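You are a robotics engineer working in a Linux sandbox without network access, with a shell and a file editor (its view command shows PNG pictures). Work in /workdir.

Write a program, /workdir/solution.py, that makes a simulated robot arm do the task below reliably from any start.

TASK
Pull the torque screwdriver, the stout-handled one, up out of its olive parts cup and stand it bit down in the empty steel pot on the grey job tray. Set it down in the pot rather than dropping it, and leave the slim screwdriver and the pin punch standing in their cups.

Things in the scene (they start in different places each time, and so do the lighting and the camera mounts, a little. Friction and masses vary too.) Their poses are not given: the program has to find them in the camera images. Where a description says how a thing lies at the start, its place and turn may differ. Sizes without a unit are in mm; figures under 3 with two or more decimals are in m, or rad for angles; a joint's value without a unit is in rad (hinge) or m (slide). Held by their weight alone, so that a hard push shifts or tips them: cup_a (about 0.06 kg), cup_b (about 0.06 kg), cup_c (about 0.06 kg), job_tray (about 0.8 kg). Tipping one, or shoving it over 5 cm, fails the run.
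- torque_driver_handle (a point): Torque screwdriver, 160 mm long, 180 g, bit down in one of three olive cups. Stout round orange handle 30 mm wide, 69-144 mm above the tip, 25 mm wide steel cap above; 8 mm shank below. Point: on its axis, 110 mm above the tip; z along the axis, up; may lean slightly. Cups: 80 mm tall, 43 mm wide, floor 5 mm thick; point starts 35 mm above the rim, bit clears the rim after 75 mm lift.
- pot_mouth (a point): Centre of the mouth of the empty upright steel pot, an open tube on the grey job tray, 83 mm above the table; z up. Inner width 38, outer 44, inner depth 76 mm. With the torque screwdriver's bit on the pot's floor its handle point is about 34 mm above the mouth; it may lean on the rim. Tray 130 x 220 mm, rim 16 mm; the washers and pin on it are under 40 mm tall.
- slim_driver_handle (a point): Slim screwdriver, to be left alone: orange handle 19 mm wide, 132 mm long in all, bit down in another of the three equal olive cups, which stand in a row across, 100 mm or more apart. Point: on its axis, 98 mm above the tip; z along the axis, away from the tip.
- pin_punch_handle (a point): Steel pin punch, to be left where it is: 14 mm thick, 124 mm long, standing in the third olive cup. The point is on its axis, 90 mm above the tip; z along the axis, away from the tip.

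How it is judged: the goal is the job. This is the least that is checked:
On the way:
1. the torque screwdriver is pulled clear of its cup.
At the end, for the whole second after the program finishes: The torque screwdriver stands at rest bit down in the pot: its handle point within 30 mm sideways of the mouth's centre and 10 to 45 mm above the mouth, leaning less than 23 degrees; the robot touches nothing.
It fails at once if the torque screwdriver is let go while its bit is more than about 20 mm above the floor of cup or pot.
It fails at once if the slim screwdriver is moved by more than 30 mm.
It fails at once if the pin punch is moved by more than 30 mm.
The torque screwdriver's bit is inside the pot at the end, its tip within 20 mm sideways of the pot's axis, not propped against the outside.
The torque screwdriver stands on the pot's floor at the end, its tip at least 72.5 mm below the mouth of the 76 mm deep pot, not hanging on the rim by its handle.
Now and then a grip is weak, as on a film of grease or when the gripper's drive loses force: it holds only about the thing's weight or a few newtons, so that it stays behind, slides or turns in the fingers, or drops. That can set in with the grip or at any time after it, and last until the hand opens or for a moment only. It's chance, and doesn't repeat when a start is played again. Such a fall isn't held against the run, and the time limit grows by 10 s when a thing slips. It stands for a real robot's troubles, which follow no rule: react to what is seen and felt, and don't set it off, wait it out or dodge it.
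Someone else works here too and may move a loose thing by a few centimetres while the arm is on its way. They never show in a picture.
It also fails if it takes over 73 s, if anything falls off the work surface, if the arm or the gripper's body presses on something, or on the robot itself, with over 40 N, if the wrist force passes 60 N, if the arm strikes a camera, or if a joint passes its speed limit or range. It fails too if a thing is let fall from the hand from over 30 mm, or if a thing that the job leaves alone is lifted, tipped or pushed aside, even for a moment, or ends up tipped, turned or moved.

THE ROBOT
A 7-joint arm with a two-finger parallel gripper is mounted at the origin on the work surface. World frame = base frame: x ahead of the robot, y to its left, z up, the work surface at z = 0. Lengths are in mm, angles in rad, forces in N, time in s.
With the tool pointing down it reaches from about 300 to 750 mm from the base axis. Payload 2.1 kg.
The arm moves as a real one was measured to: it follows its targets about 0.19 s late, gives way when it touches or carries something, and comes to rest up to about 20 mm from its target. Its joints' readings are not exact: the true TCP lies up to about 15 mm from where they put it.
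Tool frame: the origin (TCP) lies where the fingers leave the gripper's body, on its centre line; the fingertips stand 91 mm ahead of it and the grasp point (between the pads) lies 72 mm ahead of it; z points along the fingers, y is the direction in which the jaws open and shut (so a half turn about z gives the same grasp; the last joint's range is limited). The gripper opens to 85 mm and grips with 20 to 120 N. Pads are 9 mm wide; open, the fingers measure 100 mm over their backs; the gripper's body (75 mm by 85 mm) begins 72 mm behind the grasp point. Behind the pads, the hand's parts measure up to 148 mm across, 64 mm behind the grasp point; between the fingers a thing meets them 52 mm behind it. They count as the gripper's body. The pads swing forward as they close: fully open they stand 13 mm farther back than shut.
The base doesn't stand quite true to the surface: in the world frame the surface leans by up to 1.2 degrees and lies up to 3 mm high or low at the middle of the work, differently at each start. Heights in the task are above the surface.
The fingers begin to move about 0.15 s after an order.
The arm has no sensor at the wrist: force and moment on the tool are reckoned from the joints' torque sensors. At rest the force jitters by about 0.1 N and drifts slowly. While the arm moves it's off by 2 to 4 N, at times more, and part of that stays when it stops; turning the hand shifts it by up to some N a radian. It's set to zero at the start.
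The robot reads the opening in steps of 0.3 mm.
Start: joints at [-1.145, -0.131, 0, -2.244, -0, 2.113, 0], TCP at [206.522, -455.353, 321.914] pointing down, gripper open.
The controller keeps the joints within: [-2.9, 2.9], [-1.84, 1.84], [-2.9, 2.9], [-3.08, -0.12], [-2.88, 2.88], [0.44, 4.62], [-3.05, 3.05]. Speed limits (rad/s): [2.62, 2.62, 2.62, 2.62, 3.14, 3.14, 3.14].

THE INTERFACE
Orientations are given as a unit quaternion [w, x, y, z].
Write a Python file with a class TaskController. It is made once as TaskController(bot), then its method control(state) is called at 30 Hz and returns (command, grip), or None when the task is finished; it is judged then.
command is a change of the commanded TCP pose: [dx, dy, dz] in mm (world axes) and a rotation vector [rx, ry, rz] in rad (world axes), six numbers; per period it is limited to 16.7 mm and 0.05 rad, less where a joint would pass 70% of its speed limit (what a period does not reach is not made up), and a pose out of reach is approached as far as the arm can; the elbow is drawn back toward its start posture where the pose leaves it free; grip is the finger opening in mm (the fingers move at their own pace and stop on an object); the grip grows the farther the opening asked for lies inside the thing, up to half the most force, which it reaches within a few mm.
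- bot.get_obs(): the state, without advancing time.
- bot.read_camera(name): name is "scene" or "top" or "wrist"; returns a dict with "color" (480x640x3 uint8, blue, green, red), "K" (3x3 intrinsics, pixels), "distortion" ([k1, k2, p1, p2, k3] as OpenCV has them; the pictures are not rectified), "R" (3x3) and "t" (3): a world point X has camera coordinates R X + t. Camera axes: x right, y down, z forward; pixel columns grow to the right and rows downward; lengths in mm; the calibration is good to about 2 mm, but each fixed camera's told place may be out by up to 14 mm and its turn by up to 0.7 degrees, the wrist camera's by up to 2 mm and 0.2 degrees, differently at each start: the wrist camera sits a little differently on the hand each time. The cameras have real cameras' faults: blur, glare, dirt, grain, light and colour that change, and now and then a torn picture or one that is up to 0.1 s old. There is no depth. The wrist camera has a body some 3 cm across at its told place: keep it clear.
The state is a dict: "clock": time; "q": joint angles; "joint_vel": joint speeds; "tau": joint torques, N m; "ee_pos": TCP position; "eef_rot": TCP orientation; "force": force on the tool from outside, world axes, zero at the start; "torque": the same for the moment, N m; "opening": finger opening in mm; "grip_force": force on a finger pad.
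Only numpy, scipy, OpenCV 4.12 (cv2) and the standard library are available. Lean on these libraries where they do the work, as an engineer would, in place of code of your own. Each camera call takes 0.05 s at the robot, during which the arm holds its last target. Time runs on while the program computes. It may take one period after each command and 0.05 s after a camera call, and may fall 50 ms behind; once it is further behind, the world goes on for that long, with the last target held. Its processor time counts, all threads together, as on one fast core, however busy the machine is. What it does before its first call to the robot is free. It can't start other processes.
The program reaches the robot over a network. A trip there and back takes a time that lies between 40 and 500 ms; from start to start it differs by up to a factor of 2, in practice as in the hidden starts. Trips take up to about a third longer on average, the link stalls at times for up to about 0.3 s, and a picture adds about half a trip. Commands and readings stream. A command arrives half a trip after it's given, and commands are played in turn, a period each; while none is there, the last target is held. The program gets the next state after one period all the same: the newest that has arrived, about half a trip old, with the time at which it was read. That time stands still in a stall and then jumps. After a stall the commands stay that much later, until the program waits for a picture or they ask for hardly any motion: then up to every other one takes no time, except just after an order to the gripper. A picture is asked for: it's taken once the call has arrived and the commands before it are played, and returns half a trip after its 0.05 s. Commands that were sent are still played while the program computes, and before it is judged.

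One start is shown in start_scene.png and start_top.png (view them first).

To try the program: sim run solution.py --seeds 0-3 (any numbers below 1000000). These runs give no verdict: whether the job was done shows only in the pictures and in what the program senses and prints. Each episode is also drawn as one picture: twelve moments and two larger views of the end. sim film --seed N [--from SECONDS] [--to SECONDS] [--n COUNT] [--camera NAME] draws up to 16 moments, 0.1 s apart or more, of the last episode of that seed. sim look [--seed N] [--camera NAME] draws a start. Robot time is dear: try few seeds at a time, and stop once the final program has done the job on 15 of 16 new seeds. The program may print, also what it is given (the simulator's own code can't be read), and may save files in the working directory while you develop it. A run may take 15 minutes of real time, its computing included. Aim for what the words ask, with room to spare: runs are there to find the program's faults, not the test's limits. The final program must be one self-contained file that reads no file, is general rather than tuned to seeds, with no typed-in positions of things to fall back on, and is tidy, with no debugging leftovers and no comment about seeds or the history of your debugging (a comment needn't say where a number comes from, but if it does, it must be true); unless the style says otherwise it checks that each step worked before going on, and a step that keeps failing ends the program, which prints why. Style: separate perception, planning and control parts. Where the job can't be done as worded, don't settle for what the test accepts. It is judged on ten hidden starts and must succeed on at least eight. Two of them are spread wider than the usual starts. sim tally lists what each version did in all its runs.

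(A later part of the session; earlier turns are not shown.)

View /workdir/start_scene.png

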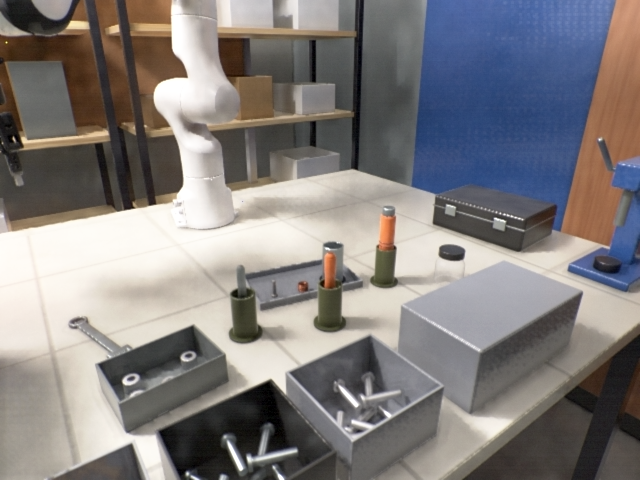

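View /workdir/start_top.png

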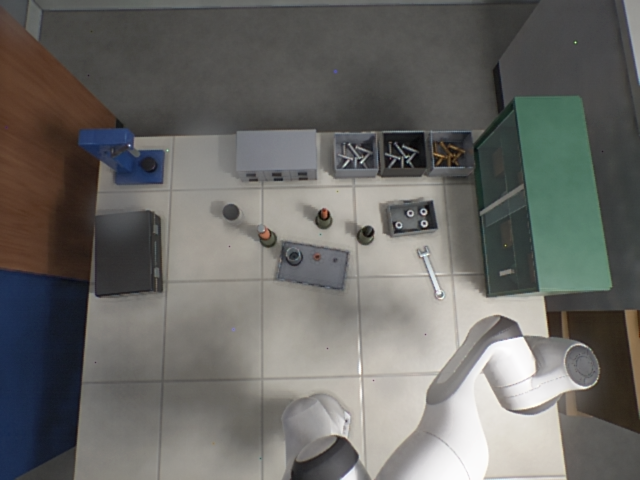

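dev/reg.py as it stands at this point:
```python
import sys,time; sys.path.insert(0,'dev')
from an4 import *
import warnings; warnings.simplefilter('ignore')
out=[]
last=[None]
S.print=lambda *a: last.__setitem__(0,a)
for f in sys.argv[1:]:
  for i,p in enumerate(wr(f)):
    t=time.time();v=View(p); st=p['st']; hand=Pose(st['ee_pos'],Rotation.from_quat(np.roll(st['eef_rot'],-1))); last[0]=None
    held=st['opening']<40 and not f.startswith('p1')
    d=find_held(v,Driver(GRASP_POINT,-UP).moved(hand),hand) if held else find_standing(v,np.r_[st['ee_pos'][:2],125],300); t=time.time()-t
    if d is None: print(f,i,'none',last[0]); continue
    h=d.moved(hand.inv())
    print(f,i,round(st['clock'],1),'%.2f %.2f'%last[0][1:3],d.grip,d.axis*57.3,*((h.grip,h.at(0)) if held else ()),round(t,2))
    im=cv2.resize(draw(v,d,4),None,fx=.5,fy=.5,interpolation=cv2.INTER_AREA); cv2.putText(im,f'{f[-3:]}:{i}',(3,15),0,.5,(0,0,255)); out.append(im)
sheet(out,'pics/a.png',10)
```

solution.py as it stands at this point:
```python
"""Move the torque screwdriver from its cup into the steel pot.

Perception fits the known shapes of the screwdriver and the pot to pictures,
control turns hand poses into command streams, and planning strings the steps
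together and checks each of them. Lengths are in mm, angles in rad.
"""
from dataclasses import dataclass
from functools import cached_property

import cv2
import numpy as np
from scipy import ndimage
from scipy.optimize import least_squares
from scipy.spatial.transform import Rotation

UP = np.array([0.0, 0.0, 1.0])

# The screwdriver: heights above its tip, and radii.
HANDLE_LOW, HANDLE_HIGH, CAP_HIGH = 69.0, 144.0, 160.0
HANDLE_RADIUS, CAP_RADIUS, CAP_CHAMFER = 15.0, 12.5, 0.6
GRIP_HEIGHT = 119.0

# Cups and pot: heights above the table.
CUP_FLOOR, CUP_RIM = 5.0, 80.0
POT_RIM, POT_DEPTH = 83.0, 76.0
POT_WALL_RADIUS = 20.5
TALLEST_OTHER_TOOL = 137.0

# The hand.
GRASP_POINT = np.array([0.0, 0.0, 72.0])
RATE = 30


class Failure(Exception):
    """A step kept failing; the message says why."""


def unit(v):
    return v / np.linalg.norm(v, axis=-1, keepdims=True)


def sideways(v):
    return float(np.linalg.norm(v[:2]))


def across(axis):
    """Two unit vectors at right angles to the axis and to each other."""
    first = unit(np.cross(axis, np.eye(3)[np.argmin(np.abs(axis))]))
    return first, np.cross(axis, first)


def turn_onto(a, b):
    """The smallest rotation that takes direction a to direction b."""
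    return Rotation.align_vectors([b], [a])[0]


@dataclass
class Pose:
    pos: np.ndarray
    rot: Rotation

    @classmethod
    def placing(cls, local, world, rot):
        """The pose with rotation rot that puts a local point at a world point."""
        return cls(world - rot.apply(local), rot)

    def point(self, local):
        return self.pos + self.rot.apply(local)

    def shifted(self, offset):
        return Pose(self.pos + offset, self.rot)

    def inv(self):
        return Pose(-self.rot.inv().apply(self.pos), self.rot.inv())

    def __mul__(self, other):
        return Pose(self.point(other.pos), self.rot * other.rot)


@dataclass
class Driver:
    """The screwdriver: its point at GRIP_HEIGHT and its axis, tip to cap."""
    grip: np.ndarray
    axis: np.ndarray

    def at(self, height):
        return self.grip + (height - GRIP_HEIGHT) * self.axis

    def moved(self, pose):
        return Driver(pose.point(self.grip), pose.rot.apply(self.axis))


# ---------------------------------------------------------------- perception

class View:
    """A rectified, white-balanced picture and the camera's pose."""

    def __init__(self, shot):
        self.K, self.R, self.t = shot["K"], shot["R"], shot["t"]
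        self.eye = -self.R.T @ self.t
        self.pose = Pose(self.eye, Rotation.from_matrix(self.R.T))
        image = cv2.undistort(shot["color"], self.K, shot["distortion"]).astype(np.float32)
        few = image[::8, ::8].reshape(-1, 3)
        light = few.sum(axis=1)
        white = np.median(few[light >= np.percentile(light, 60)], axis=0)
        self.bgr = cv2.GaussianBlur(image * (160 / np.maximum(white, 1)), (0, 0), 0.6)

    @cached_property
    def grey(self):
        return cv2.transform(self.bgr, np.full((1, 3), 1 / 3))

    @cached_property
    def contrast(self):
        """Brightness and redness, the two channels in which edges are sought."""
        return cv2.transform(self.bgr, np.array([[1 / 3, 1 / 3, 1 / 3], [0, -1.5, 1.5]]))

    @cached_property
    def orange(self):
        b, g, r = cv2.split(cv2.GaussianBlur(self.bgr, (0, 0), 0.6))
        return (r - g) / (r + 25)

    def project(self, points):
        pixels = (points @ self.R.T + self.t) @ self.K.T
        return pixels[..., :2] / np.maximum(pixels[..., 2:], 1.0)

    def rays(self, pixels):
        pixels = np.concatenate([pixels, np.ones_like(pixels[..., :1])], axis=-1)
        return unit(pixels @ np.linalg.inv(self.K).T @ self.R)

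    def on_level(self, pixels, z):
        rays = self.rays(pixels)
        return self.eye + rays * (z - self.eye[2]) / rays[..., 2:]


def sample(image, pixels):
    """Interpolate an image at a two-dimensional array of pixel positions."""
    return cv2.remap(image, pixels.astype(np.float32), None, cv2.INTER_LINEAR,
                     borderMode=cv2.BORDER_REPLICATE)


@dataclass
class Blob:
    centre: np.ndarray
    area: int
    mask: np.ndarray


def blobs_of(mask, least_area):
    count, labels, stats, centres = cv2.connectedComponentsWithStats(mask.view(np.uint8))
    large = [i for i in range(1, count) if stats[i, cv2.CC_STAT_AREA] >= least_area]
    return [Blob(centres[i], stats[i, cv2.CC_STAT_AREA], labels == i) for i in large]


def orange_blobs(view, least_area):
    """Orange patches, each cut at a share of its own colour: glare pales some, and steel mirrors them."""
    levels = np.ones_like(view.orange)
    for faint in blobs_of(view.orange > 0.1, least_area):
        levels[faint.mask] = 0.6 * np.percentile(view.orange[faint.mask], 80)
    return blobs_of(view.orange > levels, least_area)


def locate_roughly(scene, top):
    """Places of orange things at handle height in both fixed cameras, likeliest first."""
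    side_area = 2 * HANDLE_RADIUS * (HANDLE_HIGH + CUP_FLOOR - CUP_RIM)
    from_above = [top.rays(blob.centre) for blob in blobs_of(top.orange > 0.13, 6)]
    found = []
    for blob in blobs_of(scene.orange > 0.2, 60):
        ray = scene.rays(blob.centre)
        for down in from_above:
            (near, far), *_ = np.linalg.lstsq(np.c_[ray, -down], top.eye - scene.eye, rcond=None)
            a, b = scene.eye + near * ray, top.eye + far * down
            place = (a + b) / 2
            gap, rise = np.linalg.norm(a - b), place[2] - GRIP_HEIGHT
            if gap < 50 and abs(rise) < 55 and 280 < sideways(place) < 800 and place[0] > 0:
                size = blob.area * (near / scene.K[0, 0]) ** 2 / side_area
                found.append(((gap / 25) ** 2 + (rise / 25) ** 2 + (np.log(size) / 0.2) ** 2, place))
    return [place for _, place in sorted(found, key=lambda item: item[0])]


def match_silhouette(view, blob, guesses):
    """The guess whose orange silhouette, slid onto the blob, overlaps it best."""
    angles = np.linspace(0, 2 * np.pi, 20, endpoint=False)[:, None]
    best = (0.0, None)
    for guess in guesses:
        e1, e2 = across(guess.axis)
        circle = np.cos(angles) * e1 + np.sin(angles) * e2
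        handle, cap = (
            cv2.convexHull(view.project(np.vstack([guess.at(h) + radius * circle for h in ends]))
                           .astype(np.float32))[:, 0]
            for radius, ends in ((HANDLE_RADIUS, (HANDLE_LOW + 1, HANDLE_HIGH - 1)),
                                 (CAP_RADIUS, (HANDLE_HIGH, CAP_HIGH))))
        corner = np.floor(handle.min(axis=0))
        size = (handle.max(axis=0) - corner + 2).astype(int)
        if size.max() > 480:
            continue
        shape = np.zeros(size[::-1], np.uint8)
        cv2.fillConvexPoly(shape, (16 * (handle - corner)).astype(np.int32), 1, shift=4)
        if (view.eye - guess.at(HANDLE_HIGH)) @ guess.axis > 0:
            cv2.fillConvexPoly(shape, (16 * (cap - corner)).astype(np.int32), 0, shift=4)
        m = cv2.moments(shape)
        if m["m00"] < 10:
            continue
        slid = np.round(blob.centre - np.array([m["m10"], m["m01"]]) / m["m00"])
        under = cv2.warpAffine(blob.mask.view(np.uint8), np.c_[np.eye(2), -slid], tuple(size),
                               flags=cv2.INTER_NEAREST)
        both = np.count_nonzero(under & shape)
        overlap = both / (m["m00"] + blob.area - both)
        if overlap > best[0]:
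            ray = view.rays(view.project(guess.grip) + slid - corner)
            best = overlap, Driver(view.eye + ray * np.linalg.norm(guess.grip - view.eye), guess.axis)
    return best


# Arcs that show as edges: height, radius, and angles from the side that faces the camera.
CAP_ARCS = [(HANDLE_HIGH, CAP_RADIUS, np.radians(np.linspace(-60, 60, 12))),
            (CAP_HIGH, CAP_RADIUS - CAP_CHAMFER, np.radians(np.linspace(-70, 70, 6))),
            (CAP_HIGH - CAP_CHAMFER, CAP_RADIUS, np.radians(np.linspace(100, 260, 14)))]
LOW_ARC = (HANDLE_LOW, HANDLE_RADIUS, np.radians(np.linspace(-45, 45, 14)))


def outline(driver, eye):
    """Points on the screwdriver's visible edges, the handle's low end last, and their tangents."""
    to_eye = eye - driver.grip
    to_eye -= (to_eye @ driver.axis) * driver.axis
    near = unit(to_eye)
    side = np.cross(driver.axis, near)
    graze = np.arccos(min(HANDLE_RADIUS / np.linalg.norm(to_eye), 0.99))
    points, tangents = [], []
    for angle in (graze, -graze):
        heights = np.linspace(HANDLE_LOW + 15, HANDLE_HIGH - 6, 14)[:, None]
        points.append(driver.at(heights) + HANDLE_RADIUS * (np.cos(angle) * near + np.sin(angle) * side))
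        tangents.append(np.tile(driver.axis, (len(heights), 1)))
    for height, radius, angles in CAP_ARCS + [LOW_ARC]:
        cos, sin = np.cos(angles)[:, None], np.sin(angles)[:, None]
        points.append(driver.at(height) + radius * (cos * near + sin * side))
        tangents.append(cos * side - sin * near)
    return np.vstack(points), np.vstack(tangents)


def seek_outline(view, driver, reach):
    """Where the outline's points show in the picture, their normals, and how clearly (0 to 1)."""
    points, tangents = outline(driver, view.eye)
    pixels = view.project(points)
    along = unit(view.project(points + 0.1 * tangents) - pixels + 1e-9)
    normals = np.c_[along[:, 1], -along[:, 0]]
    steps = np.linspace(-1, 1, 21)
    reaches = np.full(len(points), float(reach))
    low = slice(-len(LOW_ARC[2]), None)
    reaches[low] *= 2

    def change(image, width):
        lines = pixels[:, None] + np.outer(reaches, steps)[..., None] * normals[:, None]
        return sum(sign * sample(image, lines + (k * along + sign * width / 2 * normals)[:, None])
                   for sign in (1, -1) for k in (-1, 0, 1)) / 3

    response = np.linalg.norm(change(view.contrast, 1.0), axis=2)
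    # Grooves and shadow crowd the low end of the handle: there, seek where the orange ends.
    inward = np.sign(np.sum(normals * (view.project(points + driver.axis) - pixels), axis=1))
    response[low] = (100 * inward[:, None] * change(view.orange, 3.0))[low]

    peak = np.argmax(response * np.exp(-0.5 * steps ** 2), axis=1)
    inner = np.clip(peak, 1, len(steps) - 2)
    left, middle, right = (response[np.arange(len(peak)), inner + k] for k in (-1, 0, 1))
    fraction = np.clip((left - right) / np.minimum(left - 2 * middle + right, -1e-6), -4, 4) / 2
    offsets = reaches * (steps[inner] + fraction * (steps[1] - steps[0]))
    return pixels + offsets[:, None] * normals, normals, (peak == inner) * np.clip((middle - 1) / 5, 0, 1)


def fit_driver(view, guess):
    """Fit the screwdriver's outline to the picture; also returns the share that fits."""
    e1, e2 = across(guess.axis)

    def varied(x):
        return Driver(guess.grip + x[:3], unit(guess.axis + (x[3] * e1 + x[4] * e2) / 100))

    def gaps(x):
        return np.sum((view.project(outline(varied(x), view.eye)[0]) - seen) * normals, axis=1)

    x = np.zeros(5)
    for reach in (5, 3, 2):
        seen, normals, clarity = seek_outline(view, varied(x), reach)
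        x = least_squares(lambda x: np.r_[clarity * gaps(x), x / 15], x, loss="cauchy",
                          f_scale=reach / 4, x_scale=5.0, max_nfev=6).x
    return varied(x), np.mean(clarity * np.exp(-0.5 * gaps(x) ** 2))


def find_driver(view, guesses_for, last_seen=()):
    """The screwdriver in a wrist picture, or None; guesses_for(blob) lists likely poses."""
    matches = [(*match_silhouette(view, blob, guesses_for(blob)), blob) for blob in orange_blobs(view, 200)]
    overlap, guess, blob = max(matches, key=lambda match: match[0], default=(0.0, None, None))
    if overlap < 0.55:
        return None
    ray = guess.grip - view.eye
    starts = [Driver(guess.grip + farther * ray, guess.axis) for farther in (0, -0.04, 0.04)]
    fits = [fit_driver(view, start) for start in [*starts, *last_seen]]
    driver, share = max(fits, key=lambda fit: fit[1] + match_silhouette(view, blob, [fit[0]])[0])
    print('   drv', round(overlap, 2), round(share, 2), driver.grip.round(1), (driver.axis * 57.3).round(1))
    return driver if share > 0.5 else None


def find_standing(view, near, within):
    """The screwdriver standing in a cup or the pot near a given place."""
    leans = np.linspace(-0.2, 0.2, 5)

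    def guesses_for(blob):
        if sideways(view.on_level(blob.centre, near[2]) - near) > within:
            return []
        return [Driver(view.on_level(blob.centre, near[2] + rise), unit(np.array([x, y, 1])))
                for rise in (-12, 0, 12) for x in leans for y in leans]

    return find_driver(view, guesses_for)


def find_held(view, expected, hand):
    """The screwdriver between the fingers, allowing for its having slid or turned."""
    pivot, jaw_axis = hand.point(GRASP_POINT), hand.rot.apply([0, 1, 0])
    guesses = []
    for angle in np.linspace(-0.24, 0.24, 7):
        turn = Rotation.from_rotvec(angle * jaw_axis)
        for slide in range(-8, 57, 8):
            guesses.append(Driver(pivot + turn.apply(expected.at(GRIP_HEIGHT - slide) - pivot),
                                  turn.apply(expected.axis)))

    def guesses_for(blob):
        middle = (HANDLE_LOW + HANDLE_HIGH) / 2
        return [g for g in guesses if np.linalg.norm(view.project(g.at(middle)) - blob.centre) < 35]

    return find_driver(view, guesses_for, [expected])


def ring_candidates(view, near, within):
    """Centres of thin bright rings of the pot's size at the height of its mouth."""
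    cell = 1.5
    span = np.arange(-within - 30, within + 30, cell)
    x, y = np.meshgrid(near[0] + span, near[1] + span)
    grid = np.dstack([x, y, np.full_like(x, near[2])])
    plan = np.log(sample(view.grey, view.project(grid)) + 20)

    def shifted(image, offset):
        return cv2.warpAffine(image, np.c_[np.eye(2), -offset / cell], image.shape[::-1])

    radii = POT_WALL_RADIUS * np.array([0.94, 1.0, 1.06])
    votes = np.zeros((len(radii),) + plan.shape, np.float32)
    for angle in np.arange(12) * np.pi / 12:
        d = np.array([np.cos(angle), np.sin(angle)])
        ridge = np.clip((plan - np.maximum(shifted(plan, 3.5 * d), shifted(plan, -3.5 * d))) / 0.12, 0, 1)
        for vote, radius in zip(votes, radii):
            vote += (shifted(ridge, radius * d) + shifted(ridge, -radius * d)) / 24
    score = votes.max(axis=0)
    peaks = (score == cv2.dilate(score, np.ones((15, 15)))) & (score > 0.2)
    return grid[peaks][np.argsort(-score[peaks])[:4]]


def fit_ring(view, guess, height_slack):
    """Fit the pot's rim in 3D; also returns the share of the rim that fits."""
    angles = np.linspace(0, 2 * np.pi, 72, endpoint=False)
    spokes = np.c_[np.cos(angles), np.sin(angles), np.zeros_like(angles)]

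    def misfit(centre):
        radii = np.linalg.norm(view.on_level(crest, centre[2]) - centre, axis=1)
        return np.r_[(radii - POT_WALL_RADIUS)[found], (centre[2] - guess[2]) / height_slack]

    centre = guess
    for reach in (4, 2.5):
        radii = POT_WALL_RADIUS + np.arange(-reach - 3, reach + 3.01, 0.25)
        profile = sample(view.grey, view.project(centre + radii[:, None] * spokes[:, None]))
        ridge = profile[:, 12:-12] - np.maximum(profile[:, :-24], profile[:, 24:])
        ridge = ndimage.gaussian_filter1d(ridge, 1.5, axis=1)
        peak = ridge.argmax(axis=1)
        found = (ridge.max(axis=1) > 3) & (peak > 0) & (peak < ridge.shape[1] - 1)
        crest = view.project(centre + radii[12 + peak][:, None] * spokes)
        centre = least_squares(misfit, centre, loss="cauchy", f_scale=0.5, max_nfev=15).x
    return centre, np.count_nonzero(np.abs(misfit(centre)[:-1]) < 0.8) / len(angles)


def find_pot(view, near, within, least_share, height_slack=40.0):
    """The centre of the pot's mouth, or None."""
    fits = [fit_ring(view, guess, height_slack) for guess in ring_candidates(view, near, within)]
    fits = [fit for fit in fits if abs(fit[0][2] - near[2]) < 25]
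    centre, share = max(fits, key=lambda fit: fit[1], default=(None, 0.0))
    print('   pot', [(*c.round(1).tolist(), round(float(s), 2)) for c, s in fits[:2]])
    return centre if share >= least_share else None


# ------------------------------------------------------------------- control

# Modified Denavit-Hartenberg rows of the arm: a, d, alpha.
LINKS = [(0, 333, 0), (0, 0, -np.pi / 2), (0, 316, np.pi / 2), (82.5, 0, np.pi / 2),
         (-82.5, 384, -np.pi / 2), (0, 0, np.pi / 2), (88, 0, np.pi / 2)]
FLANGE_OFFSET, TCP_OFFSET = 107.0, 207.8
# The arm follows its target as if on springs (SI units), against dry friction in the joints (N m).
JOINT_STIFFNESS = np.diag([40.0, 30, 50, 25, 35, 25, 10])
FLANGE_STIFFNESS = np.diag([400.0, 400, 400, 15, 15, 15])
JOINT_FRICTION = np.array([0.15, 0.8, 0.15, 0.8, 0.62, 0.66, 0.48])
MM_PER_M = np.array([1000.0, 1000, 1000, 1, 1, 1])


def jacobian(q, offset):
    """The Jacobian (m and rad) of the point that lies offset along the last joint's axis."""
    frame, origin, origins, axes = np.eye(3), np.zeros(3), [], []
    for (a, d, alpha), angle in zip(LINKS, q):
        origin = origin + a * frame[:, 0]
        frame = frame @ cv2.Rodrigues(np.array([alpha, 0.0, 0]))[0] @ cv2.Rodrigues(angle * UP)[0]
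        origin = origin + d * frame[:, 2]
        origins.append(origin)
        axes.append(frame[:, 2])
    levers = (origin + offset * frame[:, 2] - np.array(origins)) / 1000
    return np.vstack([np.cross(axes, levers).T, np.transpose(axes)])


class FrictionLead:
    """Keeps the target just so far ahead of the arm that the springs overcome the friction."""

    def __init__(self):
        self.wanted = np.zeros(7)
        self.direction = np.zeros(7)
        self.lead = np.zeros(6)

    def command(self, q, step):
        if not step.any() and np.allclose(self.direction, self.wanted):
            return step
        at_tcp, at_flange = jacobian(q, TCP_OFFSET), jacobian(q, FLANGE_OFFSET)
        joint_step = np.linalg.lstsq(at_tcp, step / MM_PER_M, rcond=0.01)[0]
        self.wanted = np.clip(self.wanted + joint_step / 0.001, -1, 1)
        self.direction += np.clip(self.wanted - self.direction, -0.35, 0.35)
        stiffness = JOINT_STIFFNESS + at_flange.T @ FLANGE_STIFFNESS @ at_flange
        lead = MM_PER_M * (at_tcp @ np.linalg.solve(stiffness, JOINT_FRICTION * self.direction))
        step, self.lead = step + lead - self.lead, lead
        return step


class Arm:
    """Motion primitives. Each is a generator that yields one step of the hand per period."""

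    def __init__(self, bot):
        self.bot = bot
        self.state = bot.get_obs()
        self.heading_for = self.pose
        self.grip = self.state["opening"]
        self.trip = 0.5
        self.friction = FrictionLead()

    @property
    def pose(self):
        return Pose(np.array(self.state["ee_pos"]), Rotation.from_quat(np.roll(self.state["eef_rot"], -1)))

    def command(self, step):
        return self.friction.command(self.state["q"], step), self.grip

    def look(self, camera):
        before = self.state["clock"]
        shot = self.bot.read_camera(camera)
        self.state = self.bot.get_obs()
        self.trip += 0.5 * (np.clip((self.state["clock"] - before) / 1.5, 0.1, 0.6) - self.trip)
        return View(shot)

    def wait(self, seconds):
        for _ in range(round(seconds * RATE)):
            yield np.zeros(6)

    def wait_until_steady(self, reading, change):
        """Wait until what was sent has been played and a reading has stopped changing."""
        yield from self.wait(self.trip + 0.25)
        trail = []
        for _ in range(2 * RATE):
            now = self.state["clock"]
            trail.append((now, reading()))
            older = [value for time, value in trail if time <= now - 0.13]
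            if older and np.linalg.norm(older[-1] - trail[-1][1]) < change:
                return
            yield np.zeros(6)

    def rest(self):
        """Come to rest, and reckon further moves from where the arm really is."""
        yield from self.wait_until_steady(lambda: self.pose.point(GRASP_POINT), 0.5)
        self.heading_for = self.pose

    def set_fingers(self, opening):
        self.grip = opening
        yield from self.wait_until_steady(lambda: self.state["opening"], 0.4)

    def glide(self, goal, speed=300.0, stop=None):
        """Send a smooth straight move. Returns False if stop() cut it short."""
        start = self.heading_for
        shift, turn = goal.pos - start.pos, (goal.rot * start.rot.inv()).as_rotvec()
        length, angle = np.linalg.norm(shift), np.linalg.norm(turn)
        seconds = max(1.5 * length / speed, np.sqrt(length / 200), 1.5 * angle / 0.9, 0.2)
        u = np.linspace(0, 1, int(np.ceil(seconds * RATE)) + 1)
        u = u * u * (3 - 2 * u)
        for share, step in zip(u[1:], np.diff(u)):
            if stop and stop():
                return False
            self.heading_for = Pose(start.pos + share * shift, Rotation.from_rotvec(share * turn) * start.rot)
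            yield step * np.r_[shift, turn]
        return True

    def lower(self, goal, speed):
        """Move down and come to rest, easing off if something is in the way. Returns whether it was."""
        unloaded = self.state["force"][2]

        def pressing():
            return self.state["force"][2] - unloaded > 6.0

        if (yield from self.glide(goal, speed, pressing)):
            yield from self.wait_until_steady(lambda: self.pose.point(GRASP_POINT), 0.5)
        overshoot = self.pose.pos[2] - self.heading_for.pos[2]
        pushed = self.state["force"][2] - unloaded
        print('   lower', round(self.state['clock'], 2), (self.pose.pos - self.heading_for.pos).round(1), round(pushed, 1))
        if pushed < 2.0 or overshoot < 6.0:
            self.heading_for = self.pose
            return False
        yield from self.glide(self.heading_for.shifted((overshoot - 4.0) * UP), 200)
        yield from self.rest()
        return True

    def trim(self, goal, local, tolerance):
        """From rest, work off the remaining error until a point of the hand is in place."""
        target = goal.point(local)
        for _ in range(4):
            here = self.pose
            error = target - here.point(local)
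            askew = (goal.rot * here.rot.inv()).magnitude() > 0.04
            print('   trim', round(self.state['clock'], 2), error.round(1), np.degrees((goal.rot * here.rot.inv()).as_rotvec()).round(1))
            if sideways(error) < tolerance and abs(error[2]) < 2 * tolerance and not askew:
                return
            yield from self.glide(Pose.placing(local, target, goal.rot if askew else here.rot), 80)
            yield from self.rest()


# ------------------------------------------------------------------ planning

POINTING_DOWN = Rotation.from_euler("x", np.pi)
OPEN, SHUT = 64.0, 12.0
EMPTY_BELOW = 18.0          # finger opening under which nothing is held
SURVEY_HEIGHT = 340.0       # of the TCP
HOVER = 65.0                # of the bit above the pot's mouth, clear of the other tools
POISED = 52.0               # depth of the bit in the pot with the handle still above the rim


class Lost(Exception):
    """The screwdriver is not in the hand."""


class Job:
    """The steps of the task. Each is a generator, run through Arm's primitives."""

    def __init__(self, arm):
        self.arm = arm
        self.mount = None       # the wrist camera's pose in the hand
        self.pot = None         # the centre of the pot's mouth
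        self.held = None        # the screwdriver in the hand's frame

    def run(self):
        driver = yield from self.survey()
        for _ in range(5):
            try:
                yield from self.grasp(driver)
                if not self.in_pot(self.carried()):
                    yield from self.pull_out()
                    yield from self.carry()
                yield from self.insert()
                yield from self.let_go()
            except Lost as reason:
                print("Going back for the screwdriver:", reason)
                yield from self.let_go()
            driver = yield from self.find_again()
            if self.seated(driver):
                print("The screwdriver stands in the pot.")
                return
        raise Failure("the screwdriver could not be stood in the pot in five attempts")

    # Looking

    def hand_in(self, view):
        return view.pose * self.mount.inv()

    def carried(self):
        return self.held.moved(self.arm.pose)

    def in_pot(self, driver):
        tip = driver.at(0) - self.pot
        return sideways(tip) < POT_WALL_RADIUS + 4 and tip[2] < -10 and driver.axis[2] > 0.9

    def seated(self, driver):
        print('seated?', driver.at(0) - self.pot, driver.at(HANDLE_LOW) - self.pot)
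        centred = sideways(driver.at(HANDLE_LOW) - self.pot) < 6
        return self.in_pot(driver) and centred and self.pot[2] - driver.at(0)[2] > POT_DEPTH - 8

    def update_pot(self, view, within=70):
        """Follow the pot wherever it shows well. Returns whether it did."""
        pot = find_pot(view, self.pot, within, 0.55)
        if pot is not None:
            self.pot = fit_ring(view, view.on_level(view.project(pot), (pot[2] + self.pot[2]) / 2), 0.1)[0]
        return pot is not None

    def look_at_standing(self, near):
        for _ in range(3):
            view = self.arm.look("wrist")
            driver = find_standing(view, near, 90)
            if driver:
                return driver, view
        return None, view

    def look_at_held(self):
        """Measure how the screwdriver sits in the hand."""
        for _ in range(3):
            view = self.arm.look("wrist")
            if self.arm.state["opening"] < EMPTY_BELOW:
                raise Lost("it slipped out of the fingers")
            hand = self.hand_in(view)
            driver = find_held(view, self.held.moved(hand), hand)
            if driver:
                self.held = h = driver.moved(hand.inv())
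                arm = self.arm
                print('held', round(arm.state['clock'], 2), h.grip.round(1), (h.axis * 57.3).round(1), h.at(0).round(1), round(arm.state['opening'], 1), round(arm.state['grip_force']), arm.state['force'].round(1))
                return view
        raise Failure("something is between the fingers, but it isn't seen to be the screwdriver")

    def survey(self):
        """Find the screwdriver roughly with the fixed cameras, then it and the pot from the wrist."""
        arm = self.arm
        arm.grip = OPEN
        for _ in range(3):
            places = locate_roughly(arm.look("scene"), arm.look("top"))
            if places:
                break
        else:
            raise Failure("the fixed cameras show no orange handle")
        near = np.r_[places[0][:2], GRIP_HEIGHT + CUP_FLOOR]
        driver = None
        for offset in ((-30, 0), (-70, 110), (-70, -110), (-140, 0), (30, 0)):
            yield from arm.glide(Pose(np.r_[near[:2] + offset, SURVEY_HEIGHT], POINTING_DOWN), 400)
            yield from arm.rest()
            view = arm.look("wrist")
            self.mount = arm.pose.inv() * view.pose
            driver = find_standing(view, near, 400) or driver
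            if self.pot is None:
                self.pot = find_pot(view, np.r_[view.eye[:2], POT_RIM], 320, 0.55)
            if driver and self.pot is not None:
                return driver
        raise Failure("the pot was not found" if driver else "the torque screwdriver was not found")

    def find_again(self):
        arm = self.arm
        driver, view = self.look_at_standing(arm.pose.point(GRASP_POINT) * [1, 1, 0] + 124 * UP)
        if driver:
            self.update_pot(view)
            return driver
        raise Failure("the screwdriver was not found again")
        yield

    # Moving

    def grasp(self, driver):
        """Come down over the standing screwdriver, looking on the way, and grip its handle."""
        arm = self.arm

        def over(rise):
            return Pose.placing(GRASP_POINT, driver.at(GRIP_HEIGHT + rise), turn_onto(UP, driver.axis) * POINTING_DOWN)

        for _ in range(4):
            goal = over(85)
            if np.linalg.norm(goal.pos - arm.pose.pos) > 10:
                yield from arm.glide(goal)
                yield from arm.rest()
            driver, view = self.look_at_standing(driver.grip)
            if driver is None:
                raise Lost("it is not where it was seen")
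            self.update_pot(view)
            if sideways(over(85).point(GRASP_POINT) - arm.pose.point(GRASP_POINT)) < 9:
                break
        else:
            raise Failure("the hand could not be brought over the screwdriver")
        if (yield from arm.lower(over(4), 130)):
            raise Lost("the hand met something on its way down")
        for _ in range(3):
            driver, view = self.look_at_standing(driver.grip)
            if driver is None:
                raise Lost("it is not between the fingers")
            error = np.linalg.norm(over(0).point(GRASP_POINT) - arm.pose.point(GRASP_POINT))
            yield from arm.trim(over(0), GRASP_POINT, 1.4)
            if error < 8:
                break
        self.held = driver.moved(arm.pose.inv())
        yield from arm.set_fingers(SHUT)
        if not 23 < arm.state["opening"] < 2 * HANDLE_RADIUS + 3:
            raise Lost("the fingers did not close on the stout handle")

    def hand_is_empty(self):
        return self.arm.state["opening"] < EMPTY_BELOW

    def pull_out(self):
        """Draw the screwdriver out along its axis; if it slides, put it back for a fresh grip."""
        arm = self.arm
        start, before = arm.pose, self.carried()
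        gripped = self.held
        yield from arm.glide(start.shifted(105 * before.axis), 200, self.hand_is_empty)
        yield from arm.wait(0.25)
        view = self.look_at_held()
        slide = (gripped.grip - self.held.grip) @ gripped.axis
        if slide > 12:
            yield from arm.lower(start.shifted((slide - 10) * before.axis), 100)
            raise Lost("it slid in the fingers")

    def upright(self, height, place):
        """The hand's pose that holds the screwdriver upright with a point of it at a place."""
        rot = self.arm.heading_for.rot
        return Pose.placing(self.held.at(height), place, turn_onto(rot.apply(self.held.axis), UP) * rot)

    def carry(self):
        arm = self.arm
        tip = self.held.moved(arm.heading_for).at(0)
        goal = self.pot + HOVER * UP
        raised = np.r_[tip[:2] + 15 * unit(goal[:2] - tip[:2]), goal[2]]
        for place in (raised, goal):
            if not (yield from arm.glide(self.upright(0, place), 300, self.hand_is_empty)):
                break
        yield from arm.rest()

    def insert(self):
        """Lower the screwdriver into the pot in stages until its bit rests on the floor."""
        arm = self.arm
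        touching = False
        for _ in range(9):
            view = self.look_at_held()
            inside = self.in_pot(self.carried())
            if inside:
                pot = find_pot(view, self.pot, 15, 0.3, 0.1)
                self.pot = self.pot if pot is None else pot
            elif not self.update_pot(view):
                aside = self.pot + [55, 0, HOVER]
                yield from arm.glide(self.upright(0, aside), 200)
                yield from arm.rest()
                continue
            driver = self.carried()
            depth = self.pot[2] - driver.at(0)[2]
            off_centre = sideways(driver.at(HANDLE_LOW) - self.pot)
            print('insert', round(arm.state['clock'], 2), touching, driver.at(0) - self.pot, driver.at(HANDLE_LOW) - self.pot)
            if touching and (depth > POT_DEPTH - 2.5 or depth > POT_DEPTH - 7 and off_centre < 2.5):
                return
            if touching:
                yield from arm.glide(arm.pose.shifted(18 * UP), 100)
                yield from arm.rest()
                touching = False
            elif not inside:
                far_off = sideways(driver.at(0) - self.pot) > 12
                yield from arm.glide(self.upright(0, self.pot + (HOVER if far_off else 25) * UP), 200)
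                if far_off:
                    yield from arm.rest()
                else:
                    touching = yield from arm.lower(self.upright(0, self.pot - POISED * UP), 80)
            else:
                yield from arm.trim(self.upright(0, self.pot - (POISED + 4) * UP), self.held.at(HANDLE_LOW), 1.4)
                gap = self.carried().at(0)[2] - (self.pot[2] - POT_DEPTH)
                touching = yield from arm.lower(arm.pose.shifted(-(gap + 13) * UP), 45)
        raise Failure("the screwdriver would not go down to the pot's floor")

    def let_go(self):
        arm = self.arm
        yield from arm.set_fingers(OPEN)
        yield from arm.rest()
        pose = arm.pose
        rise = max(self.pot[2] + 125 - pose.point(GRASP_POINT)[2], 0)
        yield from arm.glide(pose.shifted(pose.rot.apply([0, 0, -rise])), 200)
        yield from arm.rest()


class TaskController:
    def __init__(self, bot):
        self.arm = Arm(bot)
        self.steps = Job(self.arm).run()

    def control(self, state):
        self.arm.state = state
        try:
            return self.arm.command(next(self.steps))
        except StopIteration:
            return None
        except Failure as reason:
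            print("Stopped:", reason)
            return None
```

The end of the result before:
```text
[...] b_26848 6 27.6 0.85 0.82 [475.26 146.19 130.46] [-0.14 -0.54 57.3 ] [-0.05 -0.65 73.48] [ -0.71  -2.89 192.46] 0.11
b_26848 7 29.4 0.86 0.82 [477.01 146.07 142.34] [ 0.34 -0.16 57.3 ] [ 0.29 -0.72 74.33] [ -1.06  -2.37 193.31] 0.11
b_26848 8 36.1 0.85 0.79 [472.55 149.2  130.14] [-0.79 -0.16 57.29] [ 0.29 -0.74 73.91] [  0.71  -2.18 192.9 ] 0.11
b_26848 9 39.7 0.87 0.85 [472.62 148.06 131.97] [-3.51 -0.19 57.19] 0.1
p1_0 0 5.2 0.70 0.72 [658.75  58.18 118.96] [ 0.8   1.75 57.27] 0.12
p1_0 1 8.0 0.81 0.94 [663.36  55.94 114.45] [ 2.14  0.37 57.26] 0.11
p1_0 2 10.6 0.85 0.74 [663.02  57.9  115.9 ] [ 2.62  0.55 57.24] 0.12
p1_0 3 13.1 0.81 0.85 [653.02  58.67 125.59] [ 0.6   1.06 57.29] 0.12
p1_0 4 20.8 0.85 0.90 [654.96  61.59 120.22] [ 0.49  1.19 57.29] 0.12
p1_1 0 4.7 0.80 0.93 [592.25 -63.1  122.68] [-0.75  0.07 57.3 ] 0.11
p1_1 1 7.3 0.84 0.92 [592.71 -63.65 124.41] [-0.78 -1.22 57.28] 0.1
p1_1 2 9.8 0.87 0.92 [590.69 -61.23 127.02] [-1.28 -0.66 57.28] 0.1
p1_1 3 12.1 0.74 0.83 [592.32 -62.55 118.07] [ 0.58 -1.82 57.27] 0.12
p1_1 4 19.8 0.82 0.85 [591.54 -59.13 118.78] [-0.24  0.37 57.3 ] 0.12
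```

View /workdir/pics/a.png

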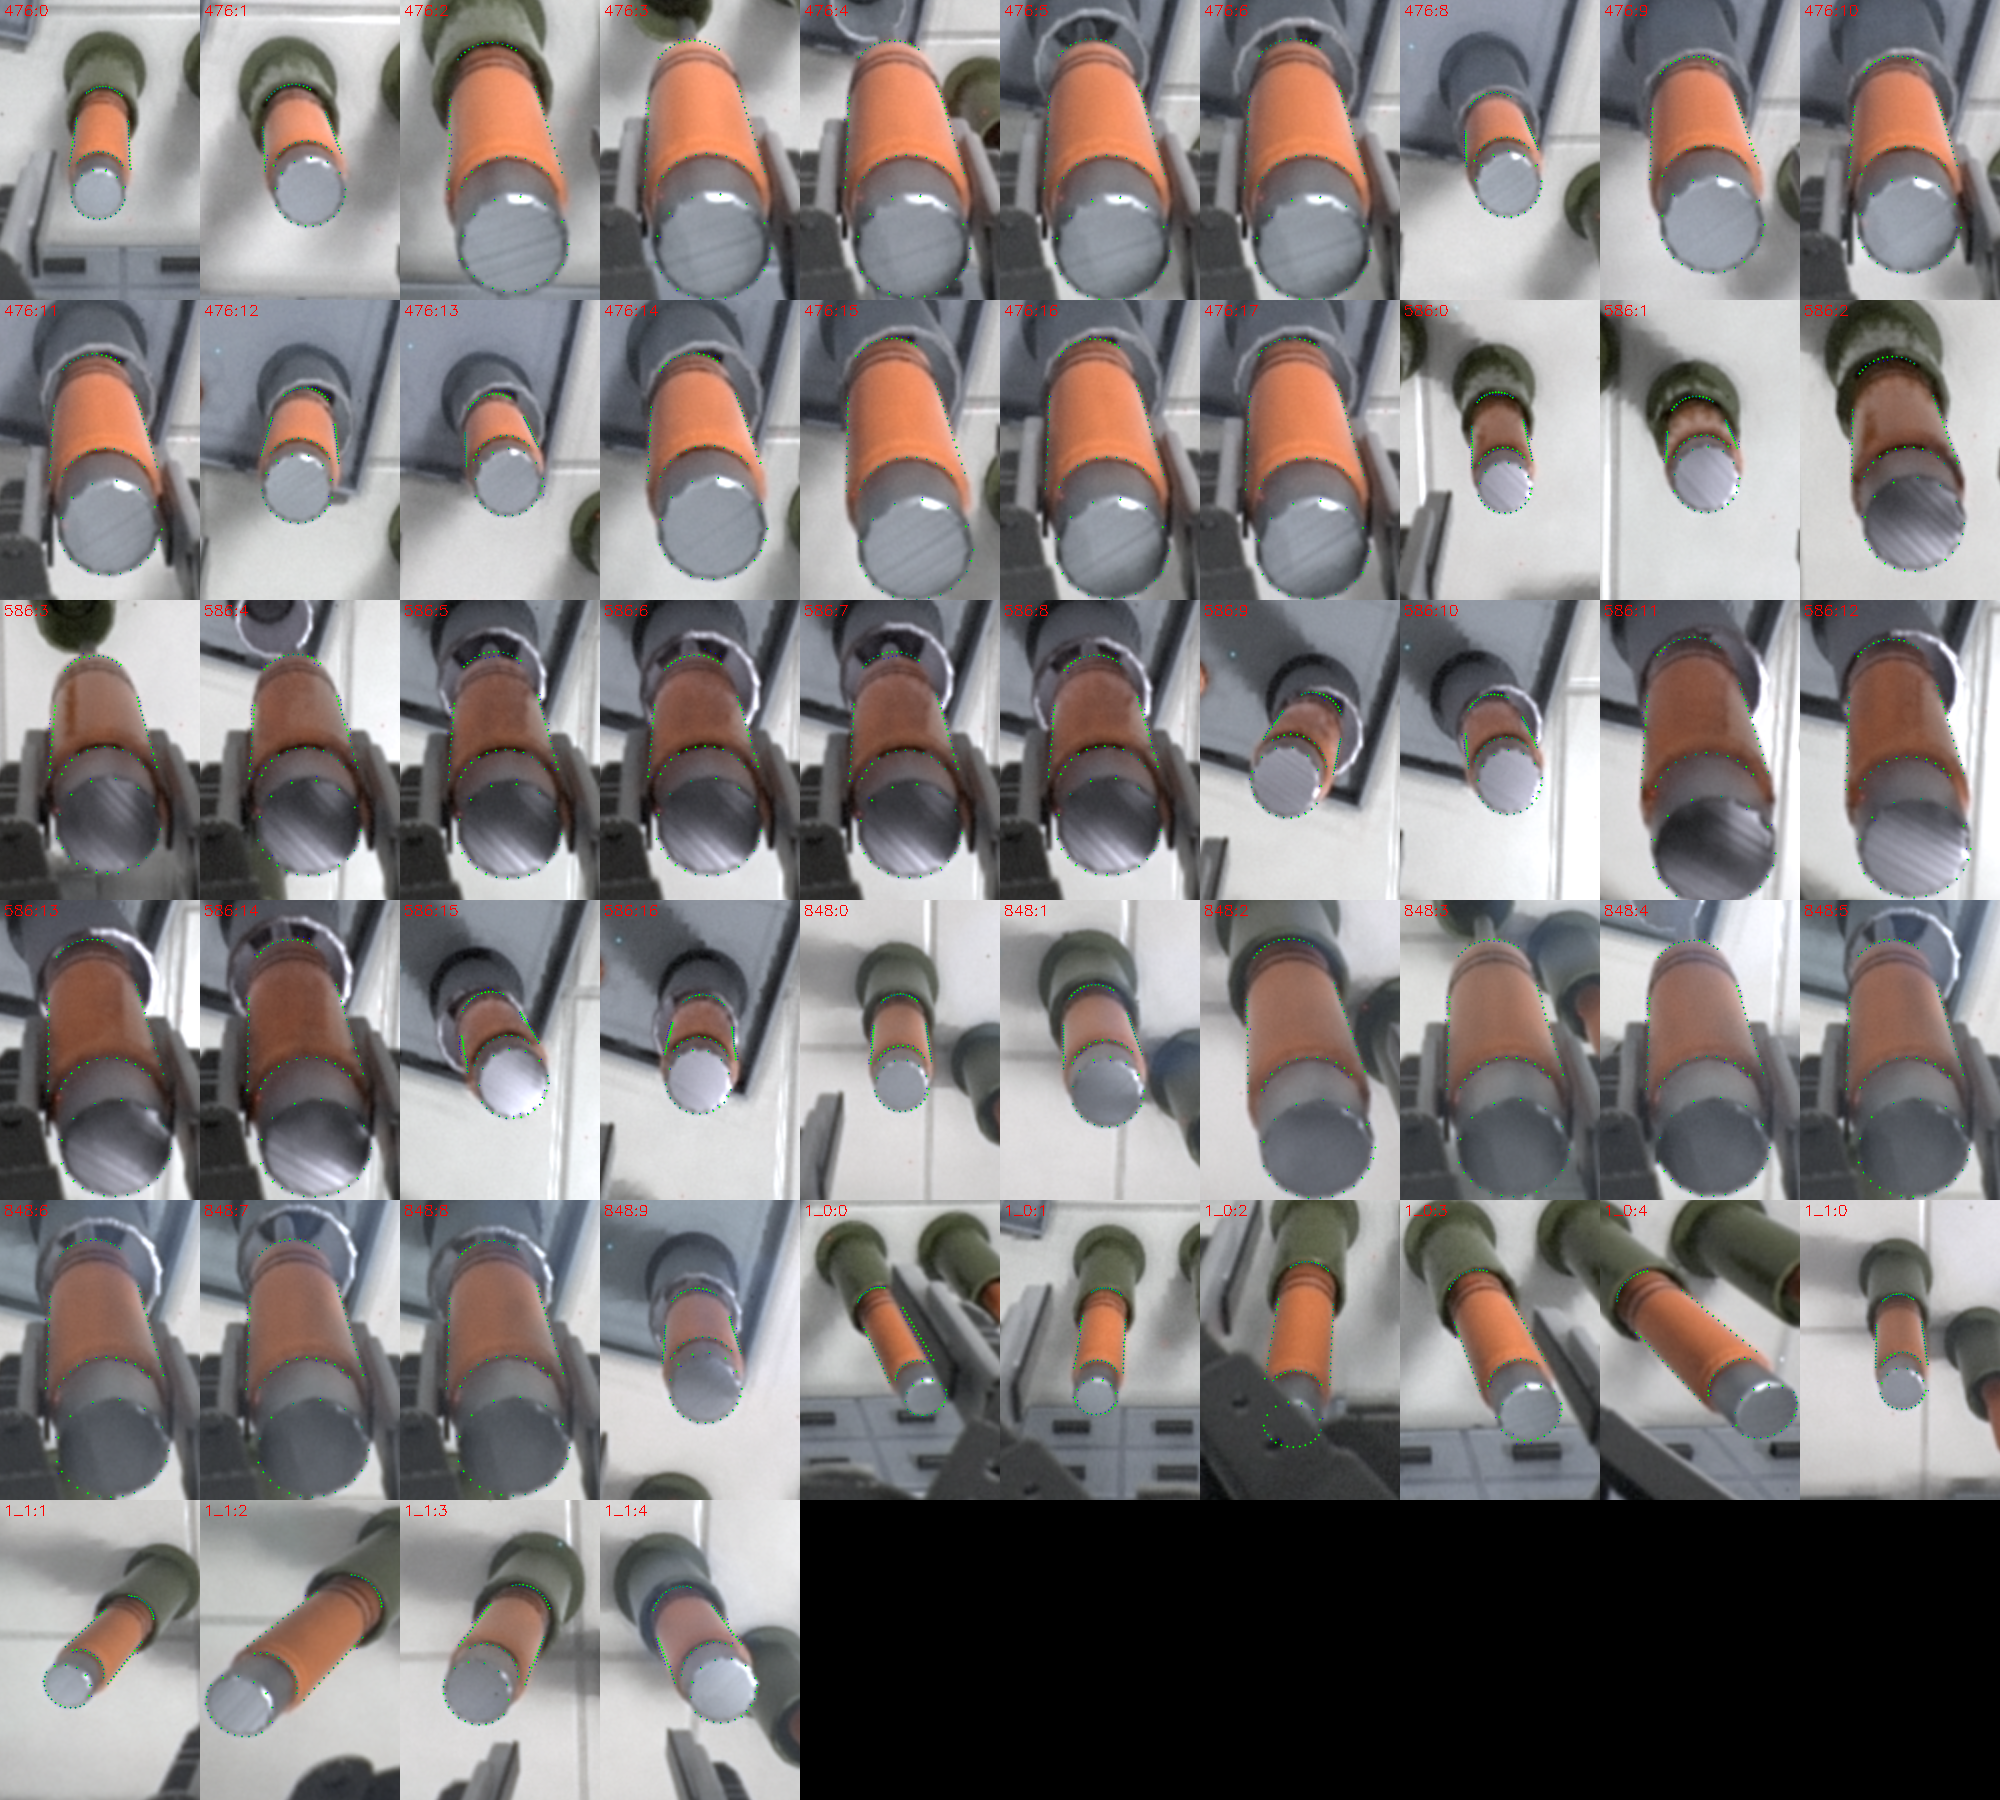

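```bash
cd /workdir; cp solution.py /tmp/keep.py; for c in 80 250; do python3 - <<E
s=open('/tmp/keep.py').read()
s=s.replace("change(view.orange, 3.0)","change(view.contrast[...,1]/1.5*(150+$c)/175/(view.bgr[...,2]+$c), 3.0)")
open('solution.py','w').write(s)
E
echo == $c; python3 dev/reg.py b_30476 b_27586 b_26848 | awk '$2<9'; done; cp /tmp/keep.py solution.py
```

```text
== 80
b_30476 0 5.6 0.78 0.95 [653.56  57.48 126.47] [ 0.58  0.65 57.29] 0.14
b_30476 1 8.7 0.78 0.93 [652.01  58.41 124.83] [ 0.86  1.31 57.28] 0.12
b_30476 2 11.5 0.89 0.86 [652.42  60.45 122.88] [ 1.06  1.23 57.28] 0.13
b_30476 3 16.7 0.83 0.89 [656.31  66.31 231.84] [-0.31  0.56 57.3 ] [-0.71  0.95 69.15] [  2.9   -0.15 188.09] 0.12
b_30476 4 19.9 0.81 0.85 [568.33 -23.61 261.86] [ 1.4  -1.12 57.27] [-0.98  1.12 70.93] [  1.29  -0.02 189.9 ] 0.12
b_30476 5 23.5 0.82 0.92 [566.83 -24.31 149.19] [-0.02  0.08 57.3 ] [-1.8   0.87 69.36] [ -0.02  -0.63 188.34] 0.11
b_30476 6 28.7 0.82 0.91 [568.48 -24.52 129.5 ] [-0.59 -0.05 57.3 ] [-1.76  0.88 69.26] [  0.35  -0.81 188.23] 0.12
b_30476 7 none None
b_30476 8 35.7 0.71 0.92 [558.96 -28.52 130.87] [-8.31 -2.04 56.66] 0.12
b_27586 0 5.7 0.79 0.86 [585.32 -97.69 119.32] [-0.19  1.09 57.29] 0.12
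b_27586 1 8.9 0.71 0.82 [583.71 -95.81 118.17] [ 0.02  0.96 57.29] 0.12
b_27586 2 11.9 0.76 0.81 [582.47 -94.12 123.98] [-0.51  0.62 57.29] 0.12
b_27586 3 19.9 0.74 0.74 [592.86 -89.9  226.23] [-1.2  -0.22 57.29] [ 3.53 -1.46 86.73] [ 10.1   -5.34 205.48] 0.11
b_27586 4 23.9 0.74 0.75 [445.9  119.54 243.27] [-0.9  -2.68 57.23] [ 2.59 -0.6  85.64] [  8.58  -3.99 204.44] 0.12
b_27586 5 27.9 0.78 0.73 [443.77 121.38 146.06] [ 0.49 -1.05 57.29] [ 1.11 -0.68 84.38] [  5.61  -4.44 203.23] 0.11
b_27586 6 33.5 0.79 0.77 [446.15 119.95 124.11] [-0.79 -1.45 57.28] [ 1.54 -0.84 83.79] [  8.11  -5.28 202.53] 0.12
b_27586 7 35.8 0.79 0.74 [448.03 120.38 135.02] [ 0.63 -0.51 57.29] [ 2.16 -0.86 86.1 ] [  6.02  -3.42 205.01] 0.12
b_27586 8 41.4 0.80 0.75 [444.66 122.89 123.69] [-1.36 -1.2  57.27] [ 1.94 -0.85 84.22] [  9.5   -4.7  202.92] 0.11
b_26848 0 4.4 0.77 0.85 [591.59 -62.09 121.81] [-1.21 -0.13 57.29] 0.12
b_26848 1 6.9 0.83 0.82 [589.49 -60.26 125.53] [-2.28 -0.28 57.25] 0.13
b_26848 2 9.3 0.84 0.83 [588.2  -58.87 126.81] [-1.33  0.02 57.28] 0.11
b_26848 3 13.0 0.89 0.80 [588.   -56.22 233.55] [-0.88 -0.11 57.29] [ 1.   -1.03 74.1 ] [  0.52  -2.01 193.1 ] 0.12
b_26848 4 16.4 0.83 0.85 [470.38 150.72 265.24] [-0.89 -0.95 57.29] [ 0.36 -0.48 74.08] [  0.45  -1.61 193.07] 0.12
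b_26848 5 19.9 0.87 0.82 [474.18 143.52 149.8 ] [ 0.17 -0.08 57.3 ] [ 0.16 -0.72 74.1 ] [ -0.5   -2.15 193.09] 0.11
b_26848 6 27.6 0.85 0.81 [475.28 146.23 130.46] [-0.24 -0.37 57.3 ] [-0.04 -0.69 73.48] [ -0.49  -2.59 192.47] 0.1
b_26848 7 29.4 0.86 0.82 [477.01 146.09 142.43] [ 0.06 -0.13 57.3 ] [ 0.28 -0.74 74.23] [ -0.5   -2.33 193.22] 0.11
b_26848 8 36.1 0.85 0.79 [472.48 149.19 130.28] [-0.87 -0.18 57.29] [ 0.22 -0.73 73.77] [  0.82  -2.22 192.76] 0.1
== 250
b_30476 0 5.6 0.78 0.96 [653.89  57.46 126.34] [ 0.1   0.64 57.3 ] 0.13
b_30476 1 8.7 0.78 0.92 [652.09  58.43 125.3 ] [ 0.4   1.21 57.29] 0.12
b_30476 2 11.5 0.89 0.87 [652.63  60.5  122.95] [ 0.65  1.09 57.29] 0.12
b_30476 3 16.7 0.83 0.90 [656.31  66.31 231.84] [-0.31  0.54 57.3 ] [-0.7   0.94 69.16] [  2.9   -0.21 188.1 ] 0.11
b_30476 4 19.9 0.81 0.86 [567.52 -23.81 264.28] [ 0.95 -1.22 57.28] [-1.89  1.3  68.55] [  1.31  -0.07 187.5 ] 0.12
b_30476 5 23.5 0.82 0.93 [566.96 -24.31 149.3 ] [-0.4   0.07 57.3 ] [-1.68  0.88 69.25] [  0.89  -0.64 188.21] 0.11
b_30476 6 28.7 0.82 0.93 [568.55 -24.51 129.58] [-0.81 -0.08 57.29] [-1.69  0.88 69.18] [  0.87  -0.88 188.14] 0.11
b_30476 7 none None
b_30476 8 35.7 0.71 0.91 [558.81 -28.64 132.01] [-9.06 -1.91 56.55] 0.13
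b_27586 0 5.7 0.79 0.87 [585.85 -97.53 118.76] [-0.59  0.75 57.29] 0.12
b_27586 1 8.9 0.71 0.81 [583.66 -95.8  119.27] [-0.5   0.91 57.29] 0.13
b_27586 2 11.9 0.76 0.82 [582.57 -94.08 124.06] [-0.7   0.51 57.29] 0.13
b_27586 3 19.9 0.74 0.75 [593.03 -89.8  225.52] [-0.82 -0.16 57.29] [ 3.72 -1.58 87.43] [  9.51  -5.34 206.23] 0.12
b_27586 4 23.9 0.74 0.75 [445.96 119.47 243.2 ] [-0.99 -2.47 57.24] [ 2.65 -0.53 85.7 ] [  8.82  -3.48 204.5 ] 0.12
b_27586 5 27.9 0.78 0.76 [443.97 121.51 146.69] [-0.61 -1.42 57.28] [ 1.29 -0.8  83.73] [  8.06  -5.32 202.46] 0.12
b_27586 6 33.5 0.79 0.78 [446.18 119.93 123.95] [-0.7  -1.33 57.28] [ 1.58 -0.82 83.96] [  7.96  -5.02 202.71] 0.11
b_27586 7 35.8 0.79 0.77 [447.72 120.4  136.52] [-0.51 -1.17 57.29] [ 1.79 -0.87 84.62] [  8.    -4.8  203.39] 0.12
b_27586 8 41.4 0.80 0.75 [444.83 122.94 123.21] [-1.22 -0.99 57.28] [ 2.13 -0.91 84.7 ] [  9.41  -4.33 203.42] 0.11
b_26848 0 4.4 0.77 0.85 [591.96 -61.99 121.28] [-1.36 -0.23 57.28] 0.12
b_26848 1 6.9 0.83 0.80 [589.82 -60.14 126.22] [-3.4  -0.45 57.2 ] 0.12
b_26848 2 9.3 0.84 0.83 [588.28 -58.85 126.78] [-1.42 -0.05 57.28] 0.12
b_26848 3 13.0 0.89 0.80 [587.83 -56.27 233.87] [-1.08  0.06 57.29] [ 0.84 -0.98 73.78] [  0.77  -1.6  192.78] 0.11
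b_26848 4 16.4 0.83 0.85 [470.45 150.71 265.12] [-0.81 -0.94 57.29] [ 0.43 -0.48 74.21] [  0.34  -1.58 193.2 ] 0.11
b_26848 5 19.9 0.87 0.82 [474.26 143.55 149.73] [ 0.1  -0.05 57.3 ] [ 0.23 -0.75 74.17] [ -0.28  -2.11 193.16] 0.12
b_26848 6 27.6 0.85 0.81 [475.47 146.27 130.12] [-0.22 -0.33 57.3 ] [ 0.15 -0.73 73.82] [ -0.35  -2.55 192.81] 0.12
b_26848 7 29.4 0.86 0.83 [477.09 146.06 142.48] [ 0.08 -0.2  57.3 ] [ 0.36 -0.71 74.19] [ -0.44  -2.45 193.17] 0.12
b_26848 8 36.1 0.85 0.79 [472.49 149.19 130.28] [-0.87 -0.21 57.29] [ 0.23 -0.73 73.77] [  0.82  -2.27 192.76] 0.11
```

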